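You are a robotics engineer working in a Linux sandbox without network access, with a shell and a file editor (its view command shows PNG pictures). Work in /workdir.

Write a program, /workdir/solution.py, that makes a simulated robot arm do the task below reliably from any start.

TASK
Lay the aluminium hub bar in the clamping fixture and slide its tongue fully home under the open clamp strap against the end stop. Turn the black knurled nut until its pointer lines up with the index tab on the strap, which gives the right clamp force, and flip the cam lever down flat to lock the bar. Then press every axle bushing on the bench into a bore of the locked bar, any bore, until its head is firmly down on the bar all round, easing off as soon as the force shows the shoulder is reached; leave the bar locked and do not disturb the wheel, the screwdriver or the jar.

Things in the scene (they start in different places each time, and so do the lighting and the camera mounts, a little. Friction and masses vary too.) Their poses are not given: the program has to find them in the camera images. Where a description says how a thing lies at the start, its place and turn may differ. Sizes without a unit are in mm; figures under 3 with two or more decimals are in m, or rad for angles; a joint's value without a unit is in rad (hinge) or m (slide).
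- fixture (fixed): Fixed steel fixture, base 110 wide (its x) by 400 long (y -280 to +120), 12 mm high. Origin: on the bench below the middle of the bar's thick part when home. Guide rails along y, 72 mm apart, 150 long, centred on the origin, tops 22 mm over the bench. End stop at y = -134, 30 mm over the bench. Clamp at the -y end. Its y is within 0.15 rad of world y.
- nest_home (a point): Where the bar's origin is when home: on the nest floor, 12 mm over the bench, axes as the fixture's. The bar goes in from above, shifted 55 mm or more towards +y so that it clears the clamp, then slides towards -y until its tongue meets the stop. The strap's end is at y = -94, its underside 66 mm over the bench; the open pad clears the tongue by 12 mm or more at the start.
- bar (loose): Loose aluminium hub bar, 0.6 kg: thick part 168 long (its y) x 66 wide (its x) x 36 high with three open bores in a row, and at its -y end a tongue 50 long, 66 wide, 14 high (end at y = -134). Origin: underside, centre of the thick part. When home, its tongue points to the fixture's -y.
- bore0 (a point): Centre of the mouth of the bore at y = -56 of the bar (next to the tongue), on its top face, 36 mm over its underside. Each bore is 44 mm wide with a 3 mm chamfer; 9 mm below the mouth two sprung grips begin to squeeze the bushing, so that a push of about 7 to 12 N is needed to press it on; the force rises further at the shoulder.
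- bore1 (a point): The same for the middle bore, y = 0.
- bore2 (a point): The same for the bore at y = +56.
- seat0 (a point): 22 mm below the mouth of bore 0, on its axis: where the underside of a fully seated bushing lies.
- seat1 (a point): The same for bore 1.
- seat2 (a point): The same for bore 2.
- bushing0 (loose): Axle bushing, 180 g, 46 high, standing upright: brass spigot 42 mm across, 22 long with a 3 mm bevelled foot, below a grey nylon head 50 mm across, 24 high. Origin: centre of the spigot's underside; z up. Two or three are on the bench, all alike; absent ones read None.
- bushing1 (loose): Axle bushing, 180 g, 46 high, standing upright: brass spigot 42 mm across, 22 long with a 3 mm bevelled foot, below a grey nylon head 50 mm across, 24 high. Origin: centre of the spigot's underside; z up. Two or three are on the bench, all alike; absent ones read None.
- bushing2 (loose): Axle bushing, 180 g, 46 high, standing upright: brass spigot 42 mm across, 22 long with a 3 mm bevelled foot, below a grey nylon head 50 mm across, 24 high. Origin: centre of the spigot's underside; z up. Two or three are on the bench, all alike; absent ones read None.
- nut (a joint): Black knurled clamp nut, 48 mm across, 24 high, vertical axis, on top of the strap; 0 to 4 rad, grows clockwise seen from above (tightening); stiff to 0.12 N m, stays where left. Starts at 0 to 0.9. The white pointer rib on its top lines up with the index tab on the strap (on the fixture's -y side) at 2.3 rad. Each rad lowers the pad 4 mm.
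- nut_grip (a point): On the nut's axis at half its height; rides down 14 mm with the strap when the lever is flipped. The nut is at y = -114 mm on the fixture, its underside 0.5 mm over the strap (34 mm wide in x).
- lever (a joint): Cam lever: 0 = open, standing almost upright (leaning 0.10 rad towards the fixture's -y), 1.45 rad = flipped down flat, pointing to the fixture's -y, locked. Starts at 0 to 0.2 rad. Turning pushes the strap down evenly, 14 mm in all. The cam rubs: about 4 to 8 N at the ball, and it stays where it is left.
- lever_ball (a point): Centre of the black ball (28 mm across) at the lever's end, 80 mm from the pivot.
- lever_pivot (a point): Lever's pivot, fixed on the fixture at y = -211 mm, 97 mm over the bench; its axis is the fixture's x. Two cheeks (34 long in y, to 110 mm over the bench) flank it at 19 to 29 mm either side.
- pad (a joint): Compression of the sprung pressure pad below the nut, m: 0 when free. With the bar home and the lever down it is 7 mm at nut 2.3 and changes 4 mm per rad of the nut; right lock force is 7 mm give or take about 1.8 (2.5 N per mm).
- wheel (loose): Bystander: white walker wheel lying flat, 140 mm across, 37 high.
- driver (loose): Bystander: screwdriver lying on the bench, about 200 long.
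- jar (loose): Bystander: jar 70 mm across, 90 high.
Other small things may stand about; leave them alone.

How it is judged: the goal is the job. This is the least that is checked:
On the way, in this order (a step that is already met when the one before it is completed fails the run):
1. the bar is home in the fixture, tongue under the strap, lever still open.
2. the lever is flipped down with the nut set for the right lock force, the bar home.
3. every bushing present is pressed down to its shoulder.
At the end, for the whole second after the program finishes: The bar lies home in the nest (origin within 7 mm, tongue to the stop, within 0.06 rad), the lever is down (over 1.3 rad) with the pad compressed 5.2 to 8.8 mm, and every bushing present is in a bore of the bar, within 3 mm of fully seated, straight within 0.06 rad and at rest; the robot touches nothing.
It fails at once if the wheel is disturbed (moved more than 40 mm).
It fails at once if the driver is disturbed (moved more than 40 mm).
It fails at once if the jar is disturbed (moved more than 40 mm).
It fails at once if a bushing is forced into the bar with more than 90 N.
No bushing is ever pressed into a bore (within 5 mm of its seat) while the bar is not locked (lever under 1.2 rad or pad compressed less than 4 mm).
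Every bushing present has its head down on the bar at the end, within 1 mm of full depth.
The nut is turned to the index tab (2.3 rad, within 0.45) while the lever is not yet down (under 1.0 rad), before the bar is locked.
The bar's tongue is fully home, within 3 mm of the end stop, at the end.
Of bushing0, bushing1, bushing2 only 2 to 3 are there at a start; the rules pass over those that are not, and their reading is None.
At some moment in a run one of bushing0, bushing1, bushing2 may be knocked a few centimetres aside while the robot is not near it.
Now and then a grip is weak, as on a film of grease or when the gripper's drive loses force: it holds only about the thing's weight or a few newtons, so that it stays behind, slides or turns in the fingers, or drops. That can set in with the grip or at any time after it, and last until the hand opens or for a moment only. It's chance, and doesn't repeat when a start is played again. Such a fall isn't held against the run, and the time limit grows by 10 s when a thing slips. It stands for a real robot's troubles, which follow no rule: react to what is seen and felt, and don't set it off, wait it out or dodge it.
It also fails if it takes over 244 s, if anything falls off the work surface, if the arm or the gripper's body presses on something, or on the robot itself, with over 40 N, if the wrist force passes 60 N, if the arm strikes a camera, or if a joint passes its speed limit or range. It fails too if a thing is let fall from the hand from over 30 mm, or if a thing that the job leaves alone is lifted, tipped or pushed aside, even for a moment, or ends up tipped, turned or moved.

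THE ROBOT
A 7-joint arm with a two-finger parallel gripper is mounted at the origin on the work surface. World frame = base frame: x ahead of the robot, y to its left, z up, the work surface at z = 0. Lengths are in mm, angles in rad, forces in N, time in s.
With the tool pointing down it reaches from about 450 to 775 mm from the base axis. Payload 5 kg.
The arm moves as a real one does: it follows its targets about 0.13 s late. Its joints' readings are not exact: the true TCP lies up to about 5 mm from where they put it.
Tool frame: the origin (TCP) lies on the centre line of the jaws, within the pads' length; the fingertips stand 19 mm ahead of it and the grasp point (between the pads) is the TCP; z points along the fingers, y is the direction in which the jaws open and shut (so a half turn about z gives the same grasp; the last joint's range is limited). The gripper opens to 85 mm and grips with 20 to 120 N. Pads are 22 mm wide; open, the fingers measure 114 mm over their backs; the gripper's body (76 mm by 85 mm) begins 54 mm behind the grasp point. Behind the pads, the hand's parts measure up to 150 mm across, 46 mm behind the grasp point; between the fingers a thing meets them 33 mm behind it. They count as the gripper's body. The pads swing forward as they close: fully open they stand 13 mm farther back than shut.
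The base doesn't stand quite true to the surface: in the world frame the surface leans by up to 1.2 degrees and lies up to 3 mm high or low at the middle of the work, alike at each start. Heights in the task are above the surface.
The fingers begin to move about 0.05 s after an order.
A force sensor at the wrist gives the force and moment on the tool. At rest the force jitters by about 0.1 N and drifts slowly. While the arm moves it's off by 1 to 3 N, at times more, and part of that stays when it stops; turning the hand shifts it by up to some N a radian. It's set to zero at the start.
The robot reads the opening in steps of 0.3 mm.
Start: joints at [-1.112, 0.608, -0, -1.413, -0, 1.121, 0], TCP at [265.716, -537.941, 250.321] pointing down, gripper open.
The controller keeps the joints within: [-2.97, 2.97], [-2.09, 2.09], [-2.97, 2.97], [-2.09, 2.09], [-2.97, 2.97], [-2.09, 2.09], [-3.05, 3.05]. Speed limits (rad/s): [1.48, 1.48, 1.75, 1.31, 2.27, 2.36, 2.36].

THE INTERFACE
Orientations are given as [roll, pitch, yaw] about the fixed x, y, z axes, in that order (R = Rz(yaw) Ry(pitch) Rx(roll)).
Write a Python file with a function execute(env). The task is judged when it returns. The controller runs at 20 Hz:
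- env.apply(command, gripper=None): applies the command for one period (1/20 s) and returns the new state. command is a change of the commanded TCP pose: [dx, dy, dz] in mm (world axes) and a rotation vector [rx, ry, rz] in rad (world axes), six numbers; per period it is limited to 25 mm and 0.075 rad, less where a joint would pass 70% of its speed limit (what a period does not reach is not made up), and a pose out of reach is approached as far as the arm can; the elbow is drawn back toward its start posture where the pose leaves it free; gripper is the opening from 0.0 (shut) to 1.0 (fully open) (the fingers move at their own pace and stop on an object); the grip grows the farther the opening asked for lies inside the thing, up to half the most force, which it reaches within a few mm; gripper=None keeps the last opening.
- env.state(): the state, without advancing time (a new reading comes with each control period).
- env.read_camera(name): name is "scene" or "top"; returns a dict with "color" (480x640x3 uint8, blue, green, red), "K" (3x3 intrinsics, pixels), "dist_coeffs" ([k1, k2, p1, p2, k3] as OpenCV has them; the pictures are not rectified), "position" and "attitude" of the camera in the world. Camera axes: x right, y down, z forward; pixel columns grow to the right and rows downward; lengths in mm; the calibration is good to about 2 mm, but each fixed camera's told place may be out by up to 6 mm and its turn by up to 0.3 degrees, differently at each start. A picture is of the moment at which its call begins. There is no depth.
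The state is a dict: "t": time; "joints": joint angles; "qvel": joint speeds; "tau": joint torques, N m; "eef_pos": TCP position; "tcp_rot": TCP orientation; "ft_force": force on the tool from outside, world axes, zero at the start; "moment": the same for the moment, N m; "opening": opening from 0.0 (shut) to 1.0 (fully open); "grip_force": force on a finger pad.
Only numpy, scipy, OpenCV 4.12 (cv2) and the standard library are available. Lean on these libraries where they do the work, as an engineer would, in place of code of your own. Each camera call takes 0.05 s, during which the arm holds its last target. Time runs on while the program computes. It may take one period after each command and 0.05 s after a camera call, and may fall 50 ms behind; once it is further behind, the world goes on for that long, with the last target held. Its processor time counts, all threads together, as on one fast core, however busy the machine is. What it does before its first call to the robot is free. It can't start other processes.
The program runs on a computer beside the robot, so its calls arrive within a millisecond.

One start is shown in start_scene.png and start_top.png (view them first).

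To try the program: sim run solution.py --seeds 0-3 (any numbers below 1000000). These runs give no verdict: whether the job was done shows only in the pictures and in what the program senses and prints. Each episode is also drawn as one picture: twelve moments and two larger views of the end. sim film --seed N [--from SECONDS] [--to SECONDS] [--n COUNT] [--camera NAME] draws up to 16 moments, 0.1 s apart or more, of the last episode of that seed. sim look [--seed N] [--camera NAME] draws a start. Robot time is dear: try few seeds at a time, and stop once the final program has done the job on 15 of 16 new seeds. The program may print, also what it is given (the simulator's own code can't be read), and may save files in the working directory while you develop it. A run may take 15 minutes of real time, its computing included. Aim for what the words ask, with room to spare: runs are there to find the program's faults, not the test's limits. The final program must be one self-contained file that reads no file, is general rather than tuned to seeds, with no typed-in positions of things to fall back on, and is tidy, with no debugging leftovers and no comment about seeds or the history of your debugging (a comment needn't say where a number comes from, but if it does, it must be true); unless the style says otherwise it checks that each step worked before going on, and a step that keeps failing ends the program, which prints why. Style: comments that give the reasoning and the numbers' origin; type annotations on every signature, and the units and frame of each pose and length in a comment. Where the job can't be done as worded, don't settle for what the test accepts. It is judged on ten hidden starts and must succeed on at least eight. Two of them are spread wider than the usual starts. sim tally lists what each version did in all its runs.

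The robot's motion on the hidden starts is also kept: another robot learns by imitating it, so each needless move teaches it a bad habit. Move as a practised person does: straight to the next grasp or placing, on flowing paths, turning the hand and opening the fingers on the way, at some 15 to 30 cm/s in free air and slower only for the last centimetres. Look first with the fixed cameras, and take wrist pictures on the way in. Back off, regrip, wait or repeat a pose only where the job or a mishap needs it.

View /workdir/start_scene.png

View /workdir/start_top.png

```bash
cd /workdir; ls -la; sim --help; sim run --help; sim look --help; sim film --help; nproc; python3 -V
```

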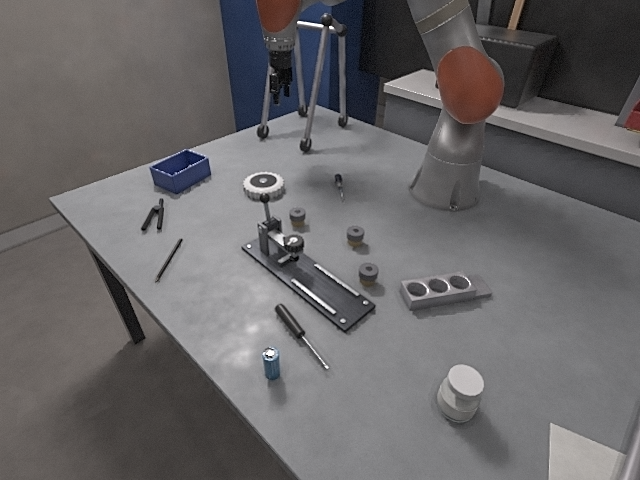

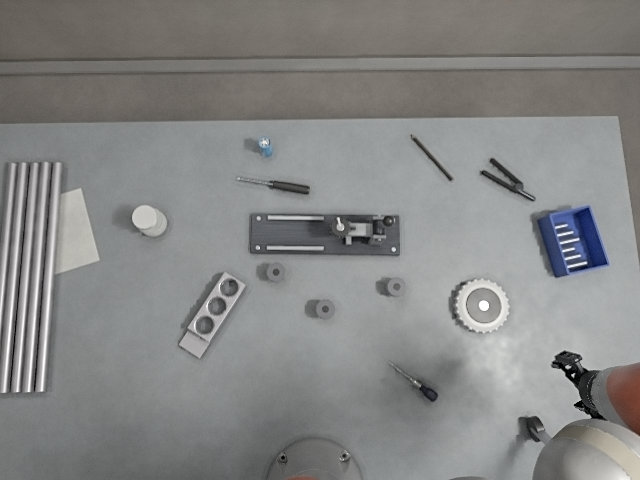

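```text
total 760
drwxr-xr-x  3 agent agent   4096 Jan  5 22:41 .
drwxr-xr-x 23 root  root    4096 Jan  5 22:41 ..
drwxr-xr-x  2 agent agent   4096 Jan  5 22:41 pics
-rw-r--r--  1 agent agent 406470 Jan  1  1970 start_scene.png
-rw-r--r--  1 agent agent 352489 Jan  1  1970 start_top.png
usage: sim [-h] {run,look,film,tally} ...

positional arguments:
  {run,look,film,tally}

options:
  -h, --help            show this help message and exit
usage: sim run [-h] [--seeds SEEDS] [--film] program

positional arguments:
  program

options:
  -h, --help     show this help message and exit
  --seeds SEEDS
  --film
usage: sim look [-h] [--seed SEED] [--camera CAMERA]

options:
  -h, --help       show this help message and exit
  --seed SEED
  --camera CAMERA
usage: sim film [-h] [--seed SEED] [--from START] [--to STOP] [--n N]
                [--camera CAMERA]

options:
  -h, --help       show this help message and exit
  --seed SEED
  --from START
  --to STOP
  --n N
  --camera CAMERA
4
Python 3.13.15
```

```bash
cd /workdir; mkdir -p data; cat > grab.py <<'E'
import numpy as np, pickle, os, time
def execute(env):
    d={'state':env.state()}
    for n in ('top','scene'):
        d[n]=[env.read_camera(n) for _ in range(4)]
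    k=int(abs(d['top'][0]['position'][0]*1000+d['scene'][0]['position'][1]*777))%1000000
    pickle.dump(d,open(f'data/s_{k}.pkl','wb'))
    print(k,d['state'])
    for n in ('top','scene'):
        print({a:b for a,b in d[n][0].items() if a!='color'})
E
time sim run grab.py --seeds 0-3; ls data pics; sim look --seed 5; sim look --seed 5 --camera top; sim tally
```

```text
seed 0: ran (1.7 s)
  peaks (forces smoothed over 0.04 s; joint_speed as a share of its limit): {'wrist_N': 0.02, 'joint_speed': 0.0}
  printed:
    780411 {'t': 0.0, 'joints': array([-1.11200524e+00,  6.07797229e-01,  1.01886813e-05, -1.41319758e+00,
           -1.45669283e-07,  1.12058699e+00,  9.93428796e-06]), 'qvel': array([-0.00397498, -0.0016859 , -0.00325354, -0.00023736,  0.00182229,
            0.00593968,  0.00059541]), 'tau': array([ 2.25591601e-01, -5.87074985e+01, -4.40266943e-01,  2.36402411e+01,
           -6.29243841e-01,  4.87144473e-02,  6.15204607e-03]), 'eef_pos': array([ 265.72056325, -537.94416858,  250.32363036]), 'tcp_rot': array([-3.14158697e+00, -1.08625759e-05, -1.11200675e+00]), 'ft_force': array([0., 0., 0.]), 'moment': array([-0.00263328, -0.0017033 , -0.00396087]), 'grip_force': 0.0, 'opening': 1.001592505854801}
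    {'K': array([[492.02467854,   0.        , 319.38752729],
           [  0.        , 492.02467854, 240.04299442],
           [  0.        ,   0.        ,   1.        ]]), 'dist_coeffs': array([-0.00857844,  0.        ,  0.        ,  0.        ,  0.        ]), 'position': array([ 394.49561388,    2.58335252, 1293.82127706]), 'attitude': array([-2.96514756, -0.01466981, -1.57811604])}
    {'K': array([[388.19593345,   0.        , 319.99730211],
           [  0.        , 388.19593345, 235.06966692],
           [  0.        ,   0.        ,   1.        ]]), 'dist_coeffs': array([0.02292006, 0.        , 0.        , 0.        , 0.        ]), 'position': array([1141.1425934 ,  496.6736616 ,  740.39890475]), 'attitude': array([-2.26740431,  0.00283953,  2.30065695])}
seed 1: ran (1.7 s)
  peaks (forces smoothed over 0.04 s; joint_speed as a share of its limit): {'wrist_N': 0.02, 'joint_speed': 0.0}
  printed:
    743209 {'t': 0.0, 'joints': array([-1.11199881e+00,  6.07803123e-01,  1.21850891e-06, -1.41320398e+00,
            1.67132750e-06,  1.12060400e+00, -2.77928043e-06]), 'qvel': array([-0.0034103 , -0.00025181,  0.0041138 ,  0.00310326,  0.00230701,
            0.00300855,  0.00170172]), 'tau': array([ 2.26484150e-01, -5.87008571e+01, -4.37074174e-01,  2.36481470e+01,
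           -6.23327756e-01,  5.12652147e-02,  6.04805942e-03]), 'eef_pos': array([ 265.71628202, -537.93699614,  250.31778778]), 'tcp_rot': array([-3.14159045e+00,  1.84479339e-05, -1.11199576e+00]), 'ft_force': array([0., 0., 0.]), 'moment': array([ 0.00390862, -0.00894275,  0.0026458 ]), 'grip_force': 0.0, 'opening': 1.001592505854801}
    {'K': array([[492.02467854,   0.        , 319.38752729],
           [  0.        , 492.02467854, 240.04299442],
           [  0.        ,   0.        ,   1.        ]]), 'dist_coeffs': array([-0.00857844,  0.        ,  0.        ,  0.        ,  0.        ]), 'position': array([ 376.05777008,   13.11995094, 1315.36053539]), 'attitude': array([-2.95788693, -0.00961144, -1.59100469])}
    {'K': array([[388.19593345,   0.        , 319.99730211],
           [  0.        , 388.19593345, 235.06966692],
           [  0.        ,   0.        ,   1.        ]]), 'dist_coeffs': array([0.02292006, 0.        , 0.        , 0.        , 0.        ]), 'position': array([1144.41728417,  472.52418595,  703.90191744]), 'attitude': array([-2.25332681,  0.0054347 ,  2.26686525])}
seed 2: ran (1.7 s)
  peaks (forces smoothed over 0.04 s; joint_speed as a share of its limit): {'wrist_N': 0.02, 'joint_speed': 0.0}
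  printed:
    778933 {'t': 0.0, 'joints': array([-1.11199015e+00,  6.07803343e-01,  5.35539262e-06, -1.41319818e+00,
           -5.32667215e-06,  1.12060916e+00,  1.50734718e-06]), 'qvel': array([ 0.00229374,  0.0012889 ,  0.00225867, -0.00305254,  0.00183032,
            0.00103821,  0.00050806]), 'tau': array([ 2.25471788e-01, -5.87069532e+01, -4.47000289e-01,  2.36401687e+01,
           -6.27424355e-01,  4.91651905e-02, -1.03169070e-03]), 'eef_pos': array([ 265.72193078, -537.93550636,  250.31974548]), 'tcp_rot': array([ 3.14159092e+00,  1.80257120e-05, -1.11198495e+00]), 'ft_force': array([0., 0., 0.]), 'moment': array([ 0.00098437,  0.00513554, -0.00279701]), 'grip_force': 0.0, 'opening': 1.001592505854801}
    {'K': array([[492.02467854,   0.        , 319.38752729],
           [  0.        , 492.02467854, 240.04299442],
           [  0.        ,   0.        ,   1.        ]]), 'dist_coeffs': array([-0.00857844,  0.        ,  0.        ,  0.        ,  0.        ]), 'position': array([ 387.31107279,   29.68313077, 1322.04600928]), 'attitude': array([-2.96266135, -0.03981382, -1.55887837])}
    {'K': array([[388.19593345,   0.        , 319.99730211],
           [  0.        , 388.19593345, 235.06966692],
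           [  0.        ,   0.        ,   1.        ]]), 'dist_coeffs': array([0.02292006, 0.        , 0.        , 0.        , 0.        ]), 'position': array([1159.88243308,  504.01912245,  725.18685782]), 'attitude': array([-2.24905974,  0.03016578,  2.29521191])}
seed 3: ran (1.7 s)
  peaks (forces smoothed over 0.04 s; joint_speed as a share of its limit): {'wrist_N': 0.02, 'joint_speed': 0.0}
  printed:
    779965 {'t': 0.0, 'joints': array([-1.11199639e+00,  6.07802186e-01, -1.06897735e-06, -1.41319891e+00,
            1.03282877e-05,  1.12060061e+00,  3.53557977e-06]), 'qvel': array([ 2.78070110e-04,  2.05101629e-03, -8.17531210e-04, -2.15345233e-03,
           -4.05250763e-05, -2.27215211e-03,  4.48307146e-06]), 'tau': array([ 2.32214552e-01, -5.87041171e+01, -4.43532881e-01,  2.36341034e+01,
           -6.27597020e-01,  5.30200325e-02,  7.43415044e-03]), 'eef_pos': array([ 265.71989151, -537.93895855,  250.32017659]), 'tcp_rot': array([-3.14158396e+00,  9.04994610e-06, -1.11200530e+00]), 'ft_force': array([0., 0., 0.]), 'moment': array([-0.00260136, -0.00361636, -0.00553004]), 'grip_force': 0.0, 'opening': 1.001592505854801}
    {'K': array([[492.02467854,   0.        , 319.38752729],
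           [  0.        , 492.02467854, 240.04299442],
           [  0.        ,   0.        ,   1.        ]]), 'dist_coeffs': array([-0.00857844,  0.        ,  0.        ,  0.        ,  0.        ]), 'position': array([ 401.39465553,   13.66875425, 1320.97156414]), 'attitude': array([-2.99093741, -0.00682442, -1.54761542])}
    {'K': array([[388.19593345,   0.        , 319.99730211],
           [  0.        , 388.19593345, 235.06966692],
           [  0.        ,   0.        ,   1.        ]]), 'dist_coeffs': array([0.02292006, 0.        , 0.        , 0.        , 0.        ]), 'position': array([1159.7003182 ,  487.22150801,  727.60235328]), 'attitude': array([-2.2586172 ,  0.01793488,  2.28862223])}
4 run
data:
s_743209.pkl
s_778933.pkl
s_779965.pkl
s_780411.pkl

pics:
picture: /workdir/pics/look_1.png
picture: /workdir/pics/look_2.png
version 1, grab.py: 4 runs, on seeds 0-3; peak wrist force 0 N, highest fall 0 mm, largest shift of a thing to be left alone 0 mm
The program as it stands hasn't run.

real	0m5.253s
user	0m0.024s
sys	0m0.004s
```

```bash
cd /workdir; mv data/s_780411.pkl data/0.pkl; mv data/s_743209.pkl data/1.pkl; mv data/s_778933.pkl data/2.pkl; mv data/s_779965.pkl data/3.pkl
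cat > grab.py <<'E'
import pickle
def execute(env):
    d={'state':env.state()}
    for n in ('top','scene'):
        d[n]=[env.read_camera(n) for _ in range(4)]
    pickle.dump(d,open('data/last.pkl','wb'))
E
for s in $(seq 4 15); do sim run grab.py --seeds $s >/dev/null; mv data/last.pkl data/$s.pkl; done
cat > mont.py <<'E'
import pickle,cv2,numpy as np
D=[pickle.load(open(f'data/{i}.pkl','rb')) for i in range(16)]
for n,(x0,x1,y0,y1) in (('top',(90,560,110,420)),('scene',(130,600,130,440))):
    ims=[d[n][0]['color'][y0:y1,x0:x1] for d in D]
    cv2.imwrite(f'pics/m_{n}.png',np.vstack([np.hstack(ims[i:i+4]) for i in range(0,16,4)]))
a=np.array([c['color'] for c in D[0]['top']],float);print(a.std(0).mean())
E
python3 mont.py; python3 -c "
import cv2;print(cv2.imread('pics/look_1.png').shape)"; sim look --camera foo
```

View /workdir/pics/m_top.png

View /workdir/pics/m_scene.png

View /workdir/pics/look_1.png

```text
1.0059781325816513
(480, 640, 3)
refused: cameras: scene, top
```

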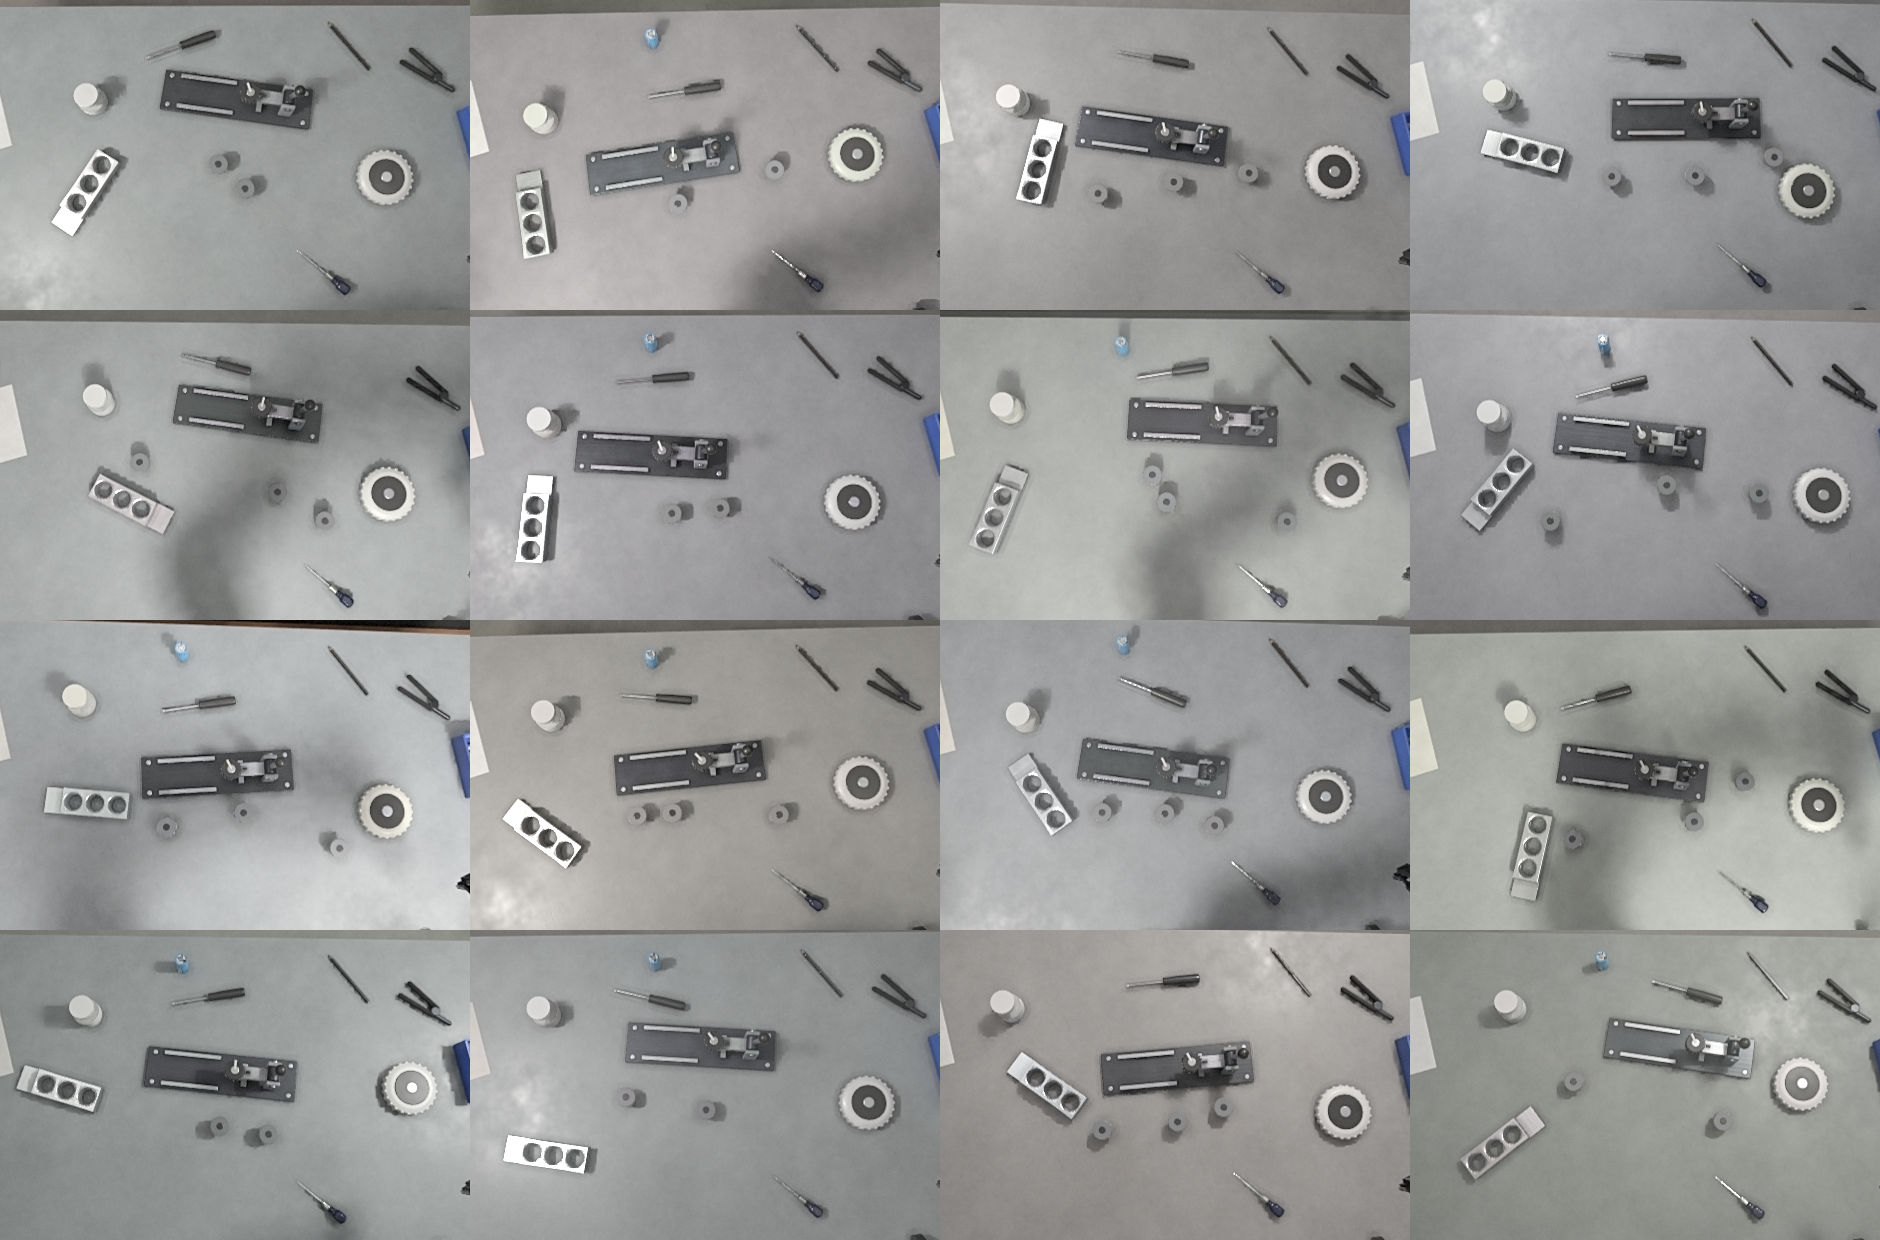

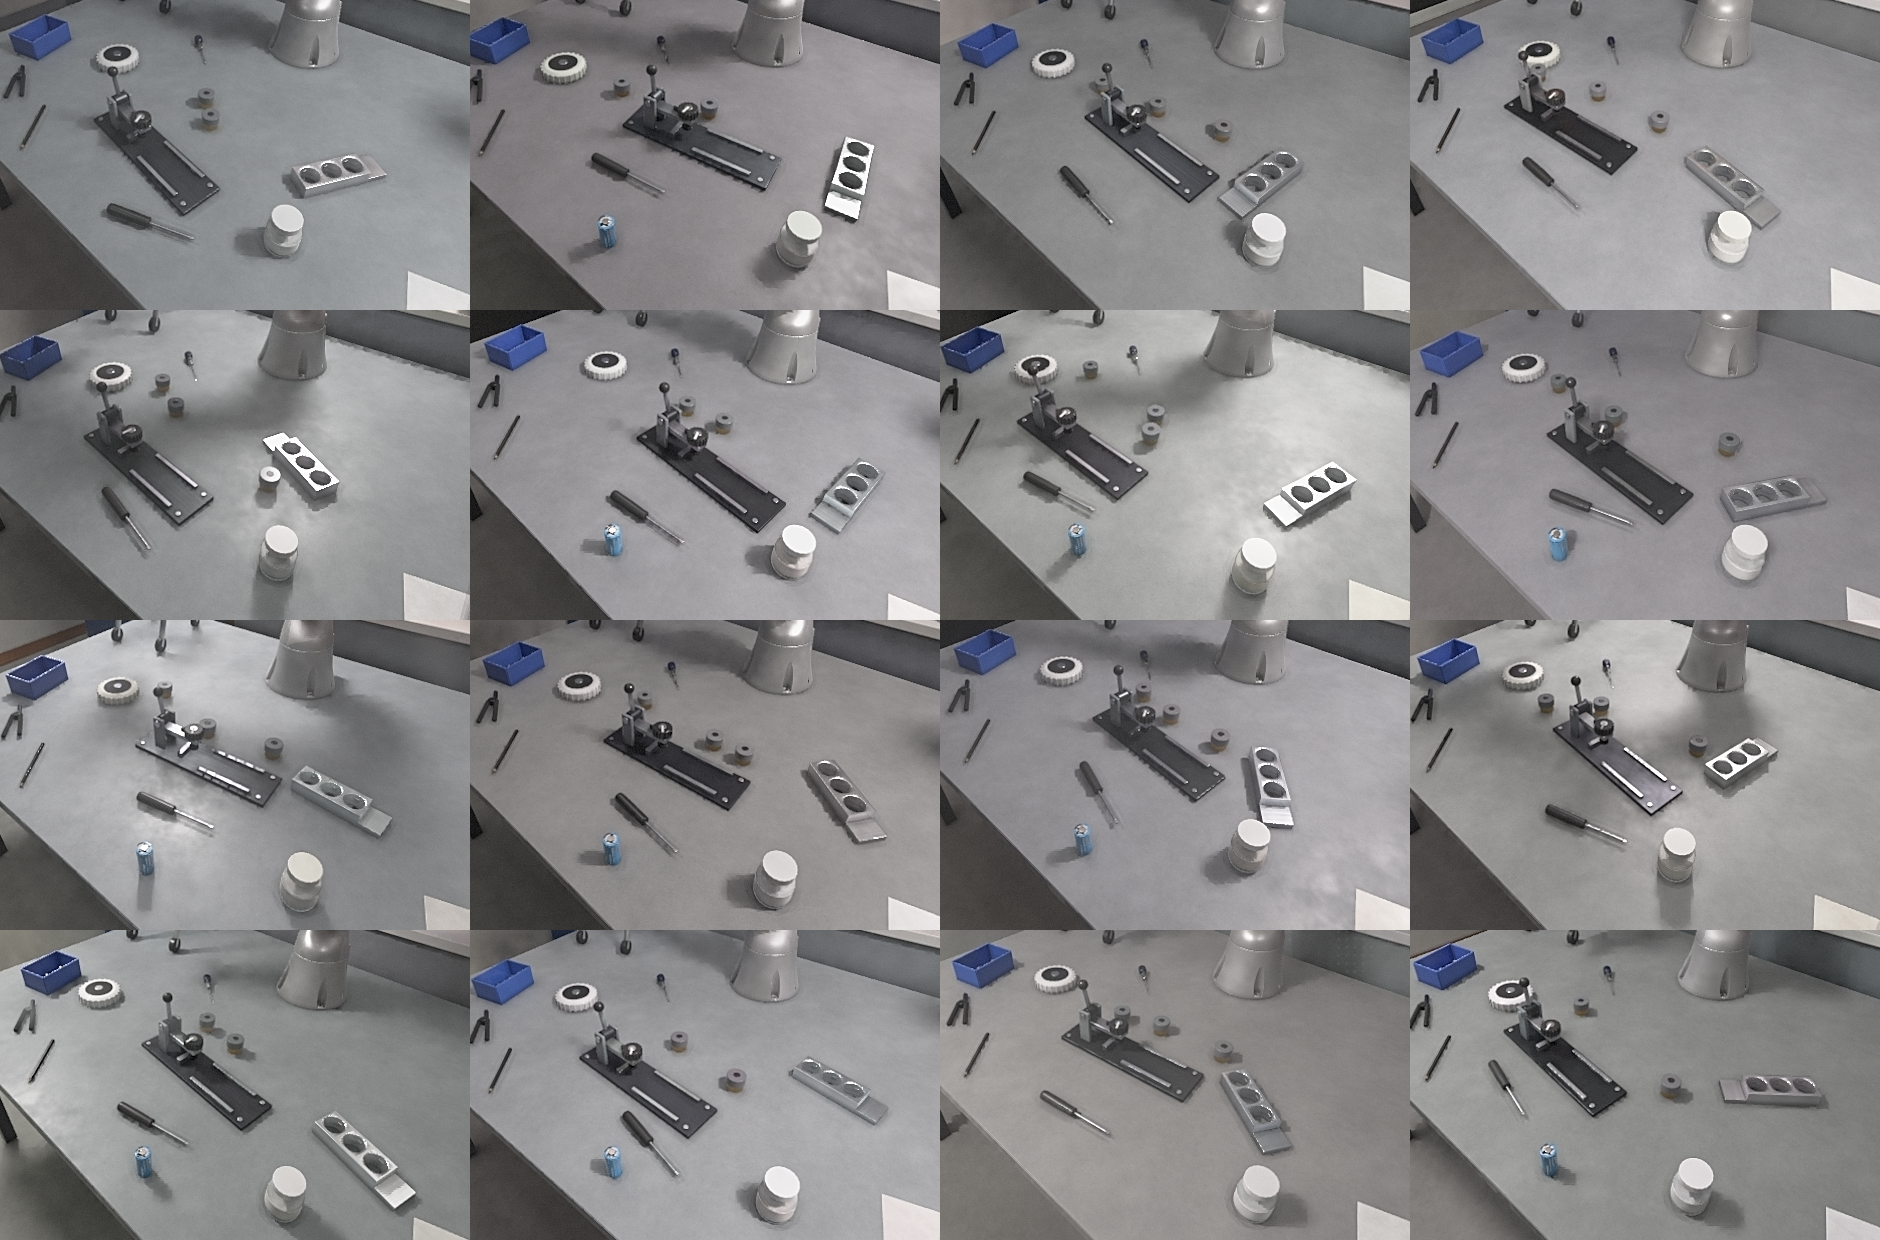

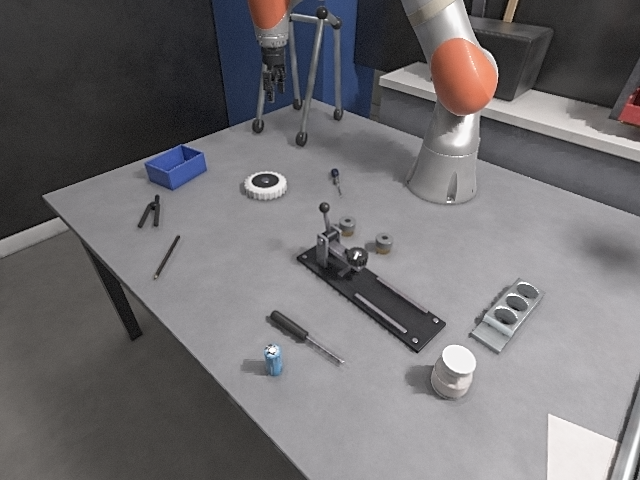

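```bash
cd /workdir; cat > vl.py <<'E'
import pickle,cv2,numpy as np
from scipy.spatial.transform import Rotation as Rot
def load(i): return pickle.load(open(f'data/{i}.pkl','rb'))
def proj(c,P):
    R=Rot.from_euler('xyz',c['attitude']).as_matrix()
    q=(np.asarray(P,float)-c['position'])@R
    x=q[...,:2]/q[...,2:]
    x=x*(1+c['dist_coeffs'][0]*(x**2).sum(-1,keepdims=True))
    return x*c['K'][0,0]+c['K'][:2,2]
def back(c,uv,z):
    R=Rot.from_euler('xyz',c['attitude']).as_matrix()
    x=cv2.undistortPoints(np.array([[uv]],float),c['K'],c['dist_coeffs'])[0,0]
    d=R@np.r_[x,1];return c['position']+d*(z-c['position'][2])/d[2]
E
python3 - <<'E'
from vl import *
rows=[]
for i,(u,v) in ((0,(326,208)),(5,(270,254)),(8,(308,262)),(14,(328,248))):
    d=load(i);P=back(d['top'][0],(u,v),12);print(P)
    r=[]
    for n in ('top','scene'):
        im=np.mean([c['color'] for c in d[n]],0).astype(np.uint8)
        a,b=proj(d[n][0],P+[0,0,40*(n=='scene')]).astype(int)
        r.append(cv2.resize(im[b-80:b+80,a-90:a+90] ,None,fx=5,fy=5,interpolation=cv2.INTER_CUBIC))
    rows.append(np.hstack(r))
cv2.imwrite('pics/z1.png',np.vstack(rows[:2]));cv2.imwrite('pics/z2.png',np.vstack(rows[2:]))
E
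```

View /workdir/pics/z1.png

View /workdir/pics/z2.png

```text
[710.01299378 -36.24471383  12.        ]
[575.84691572 114.94199708  12.        ]
[ 5.57418252e+02 -2.40760441e-01  1.20000000e+01]
[576.03827933 -37.03479712  12.        ]
```

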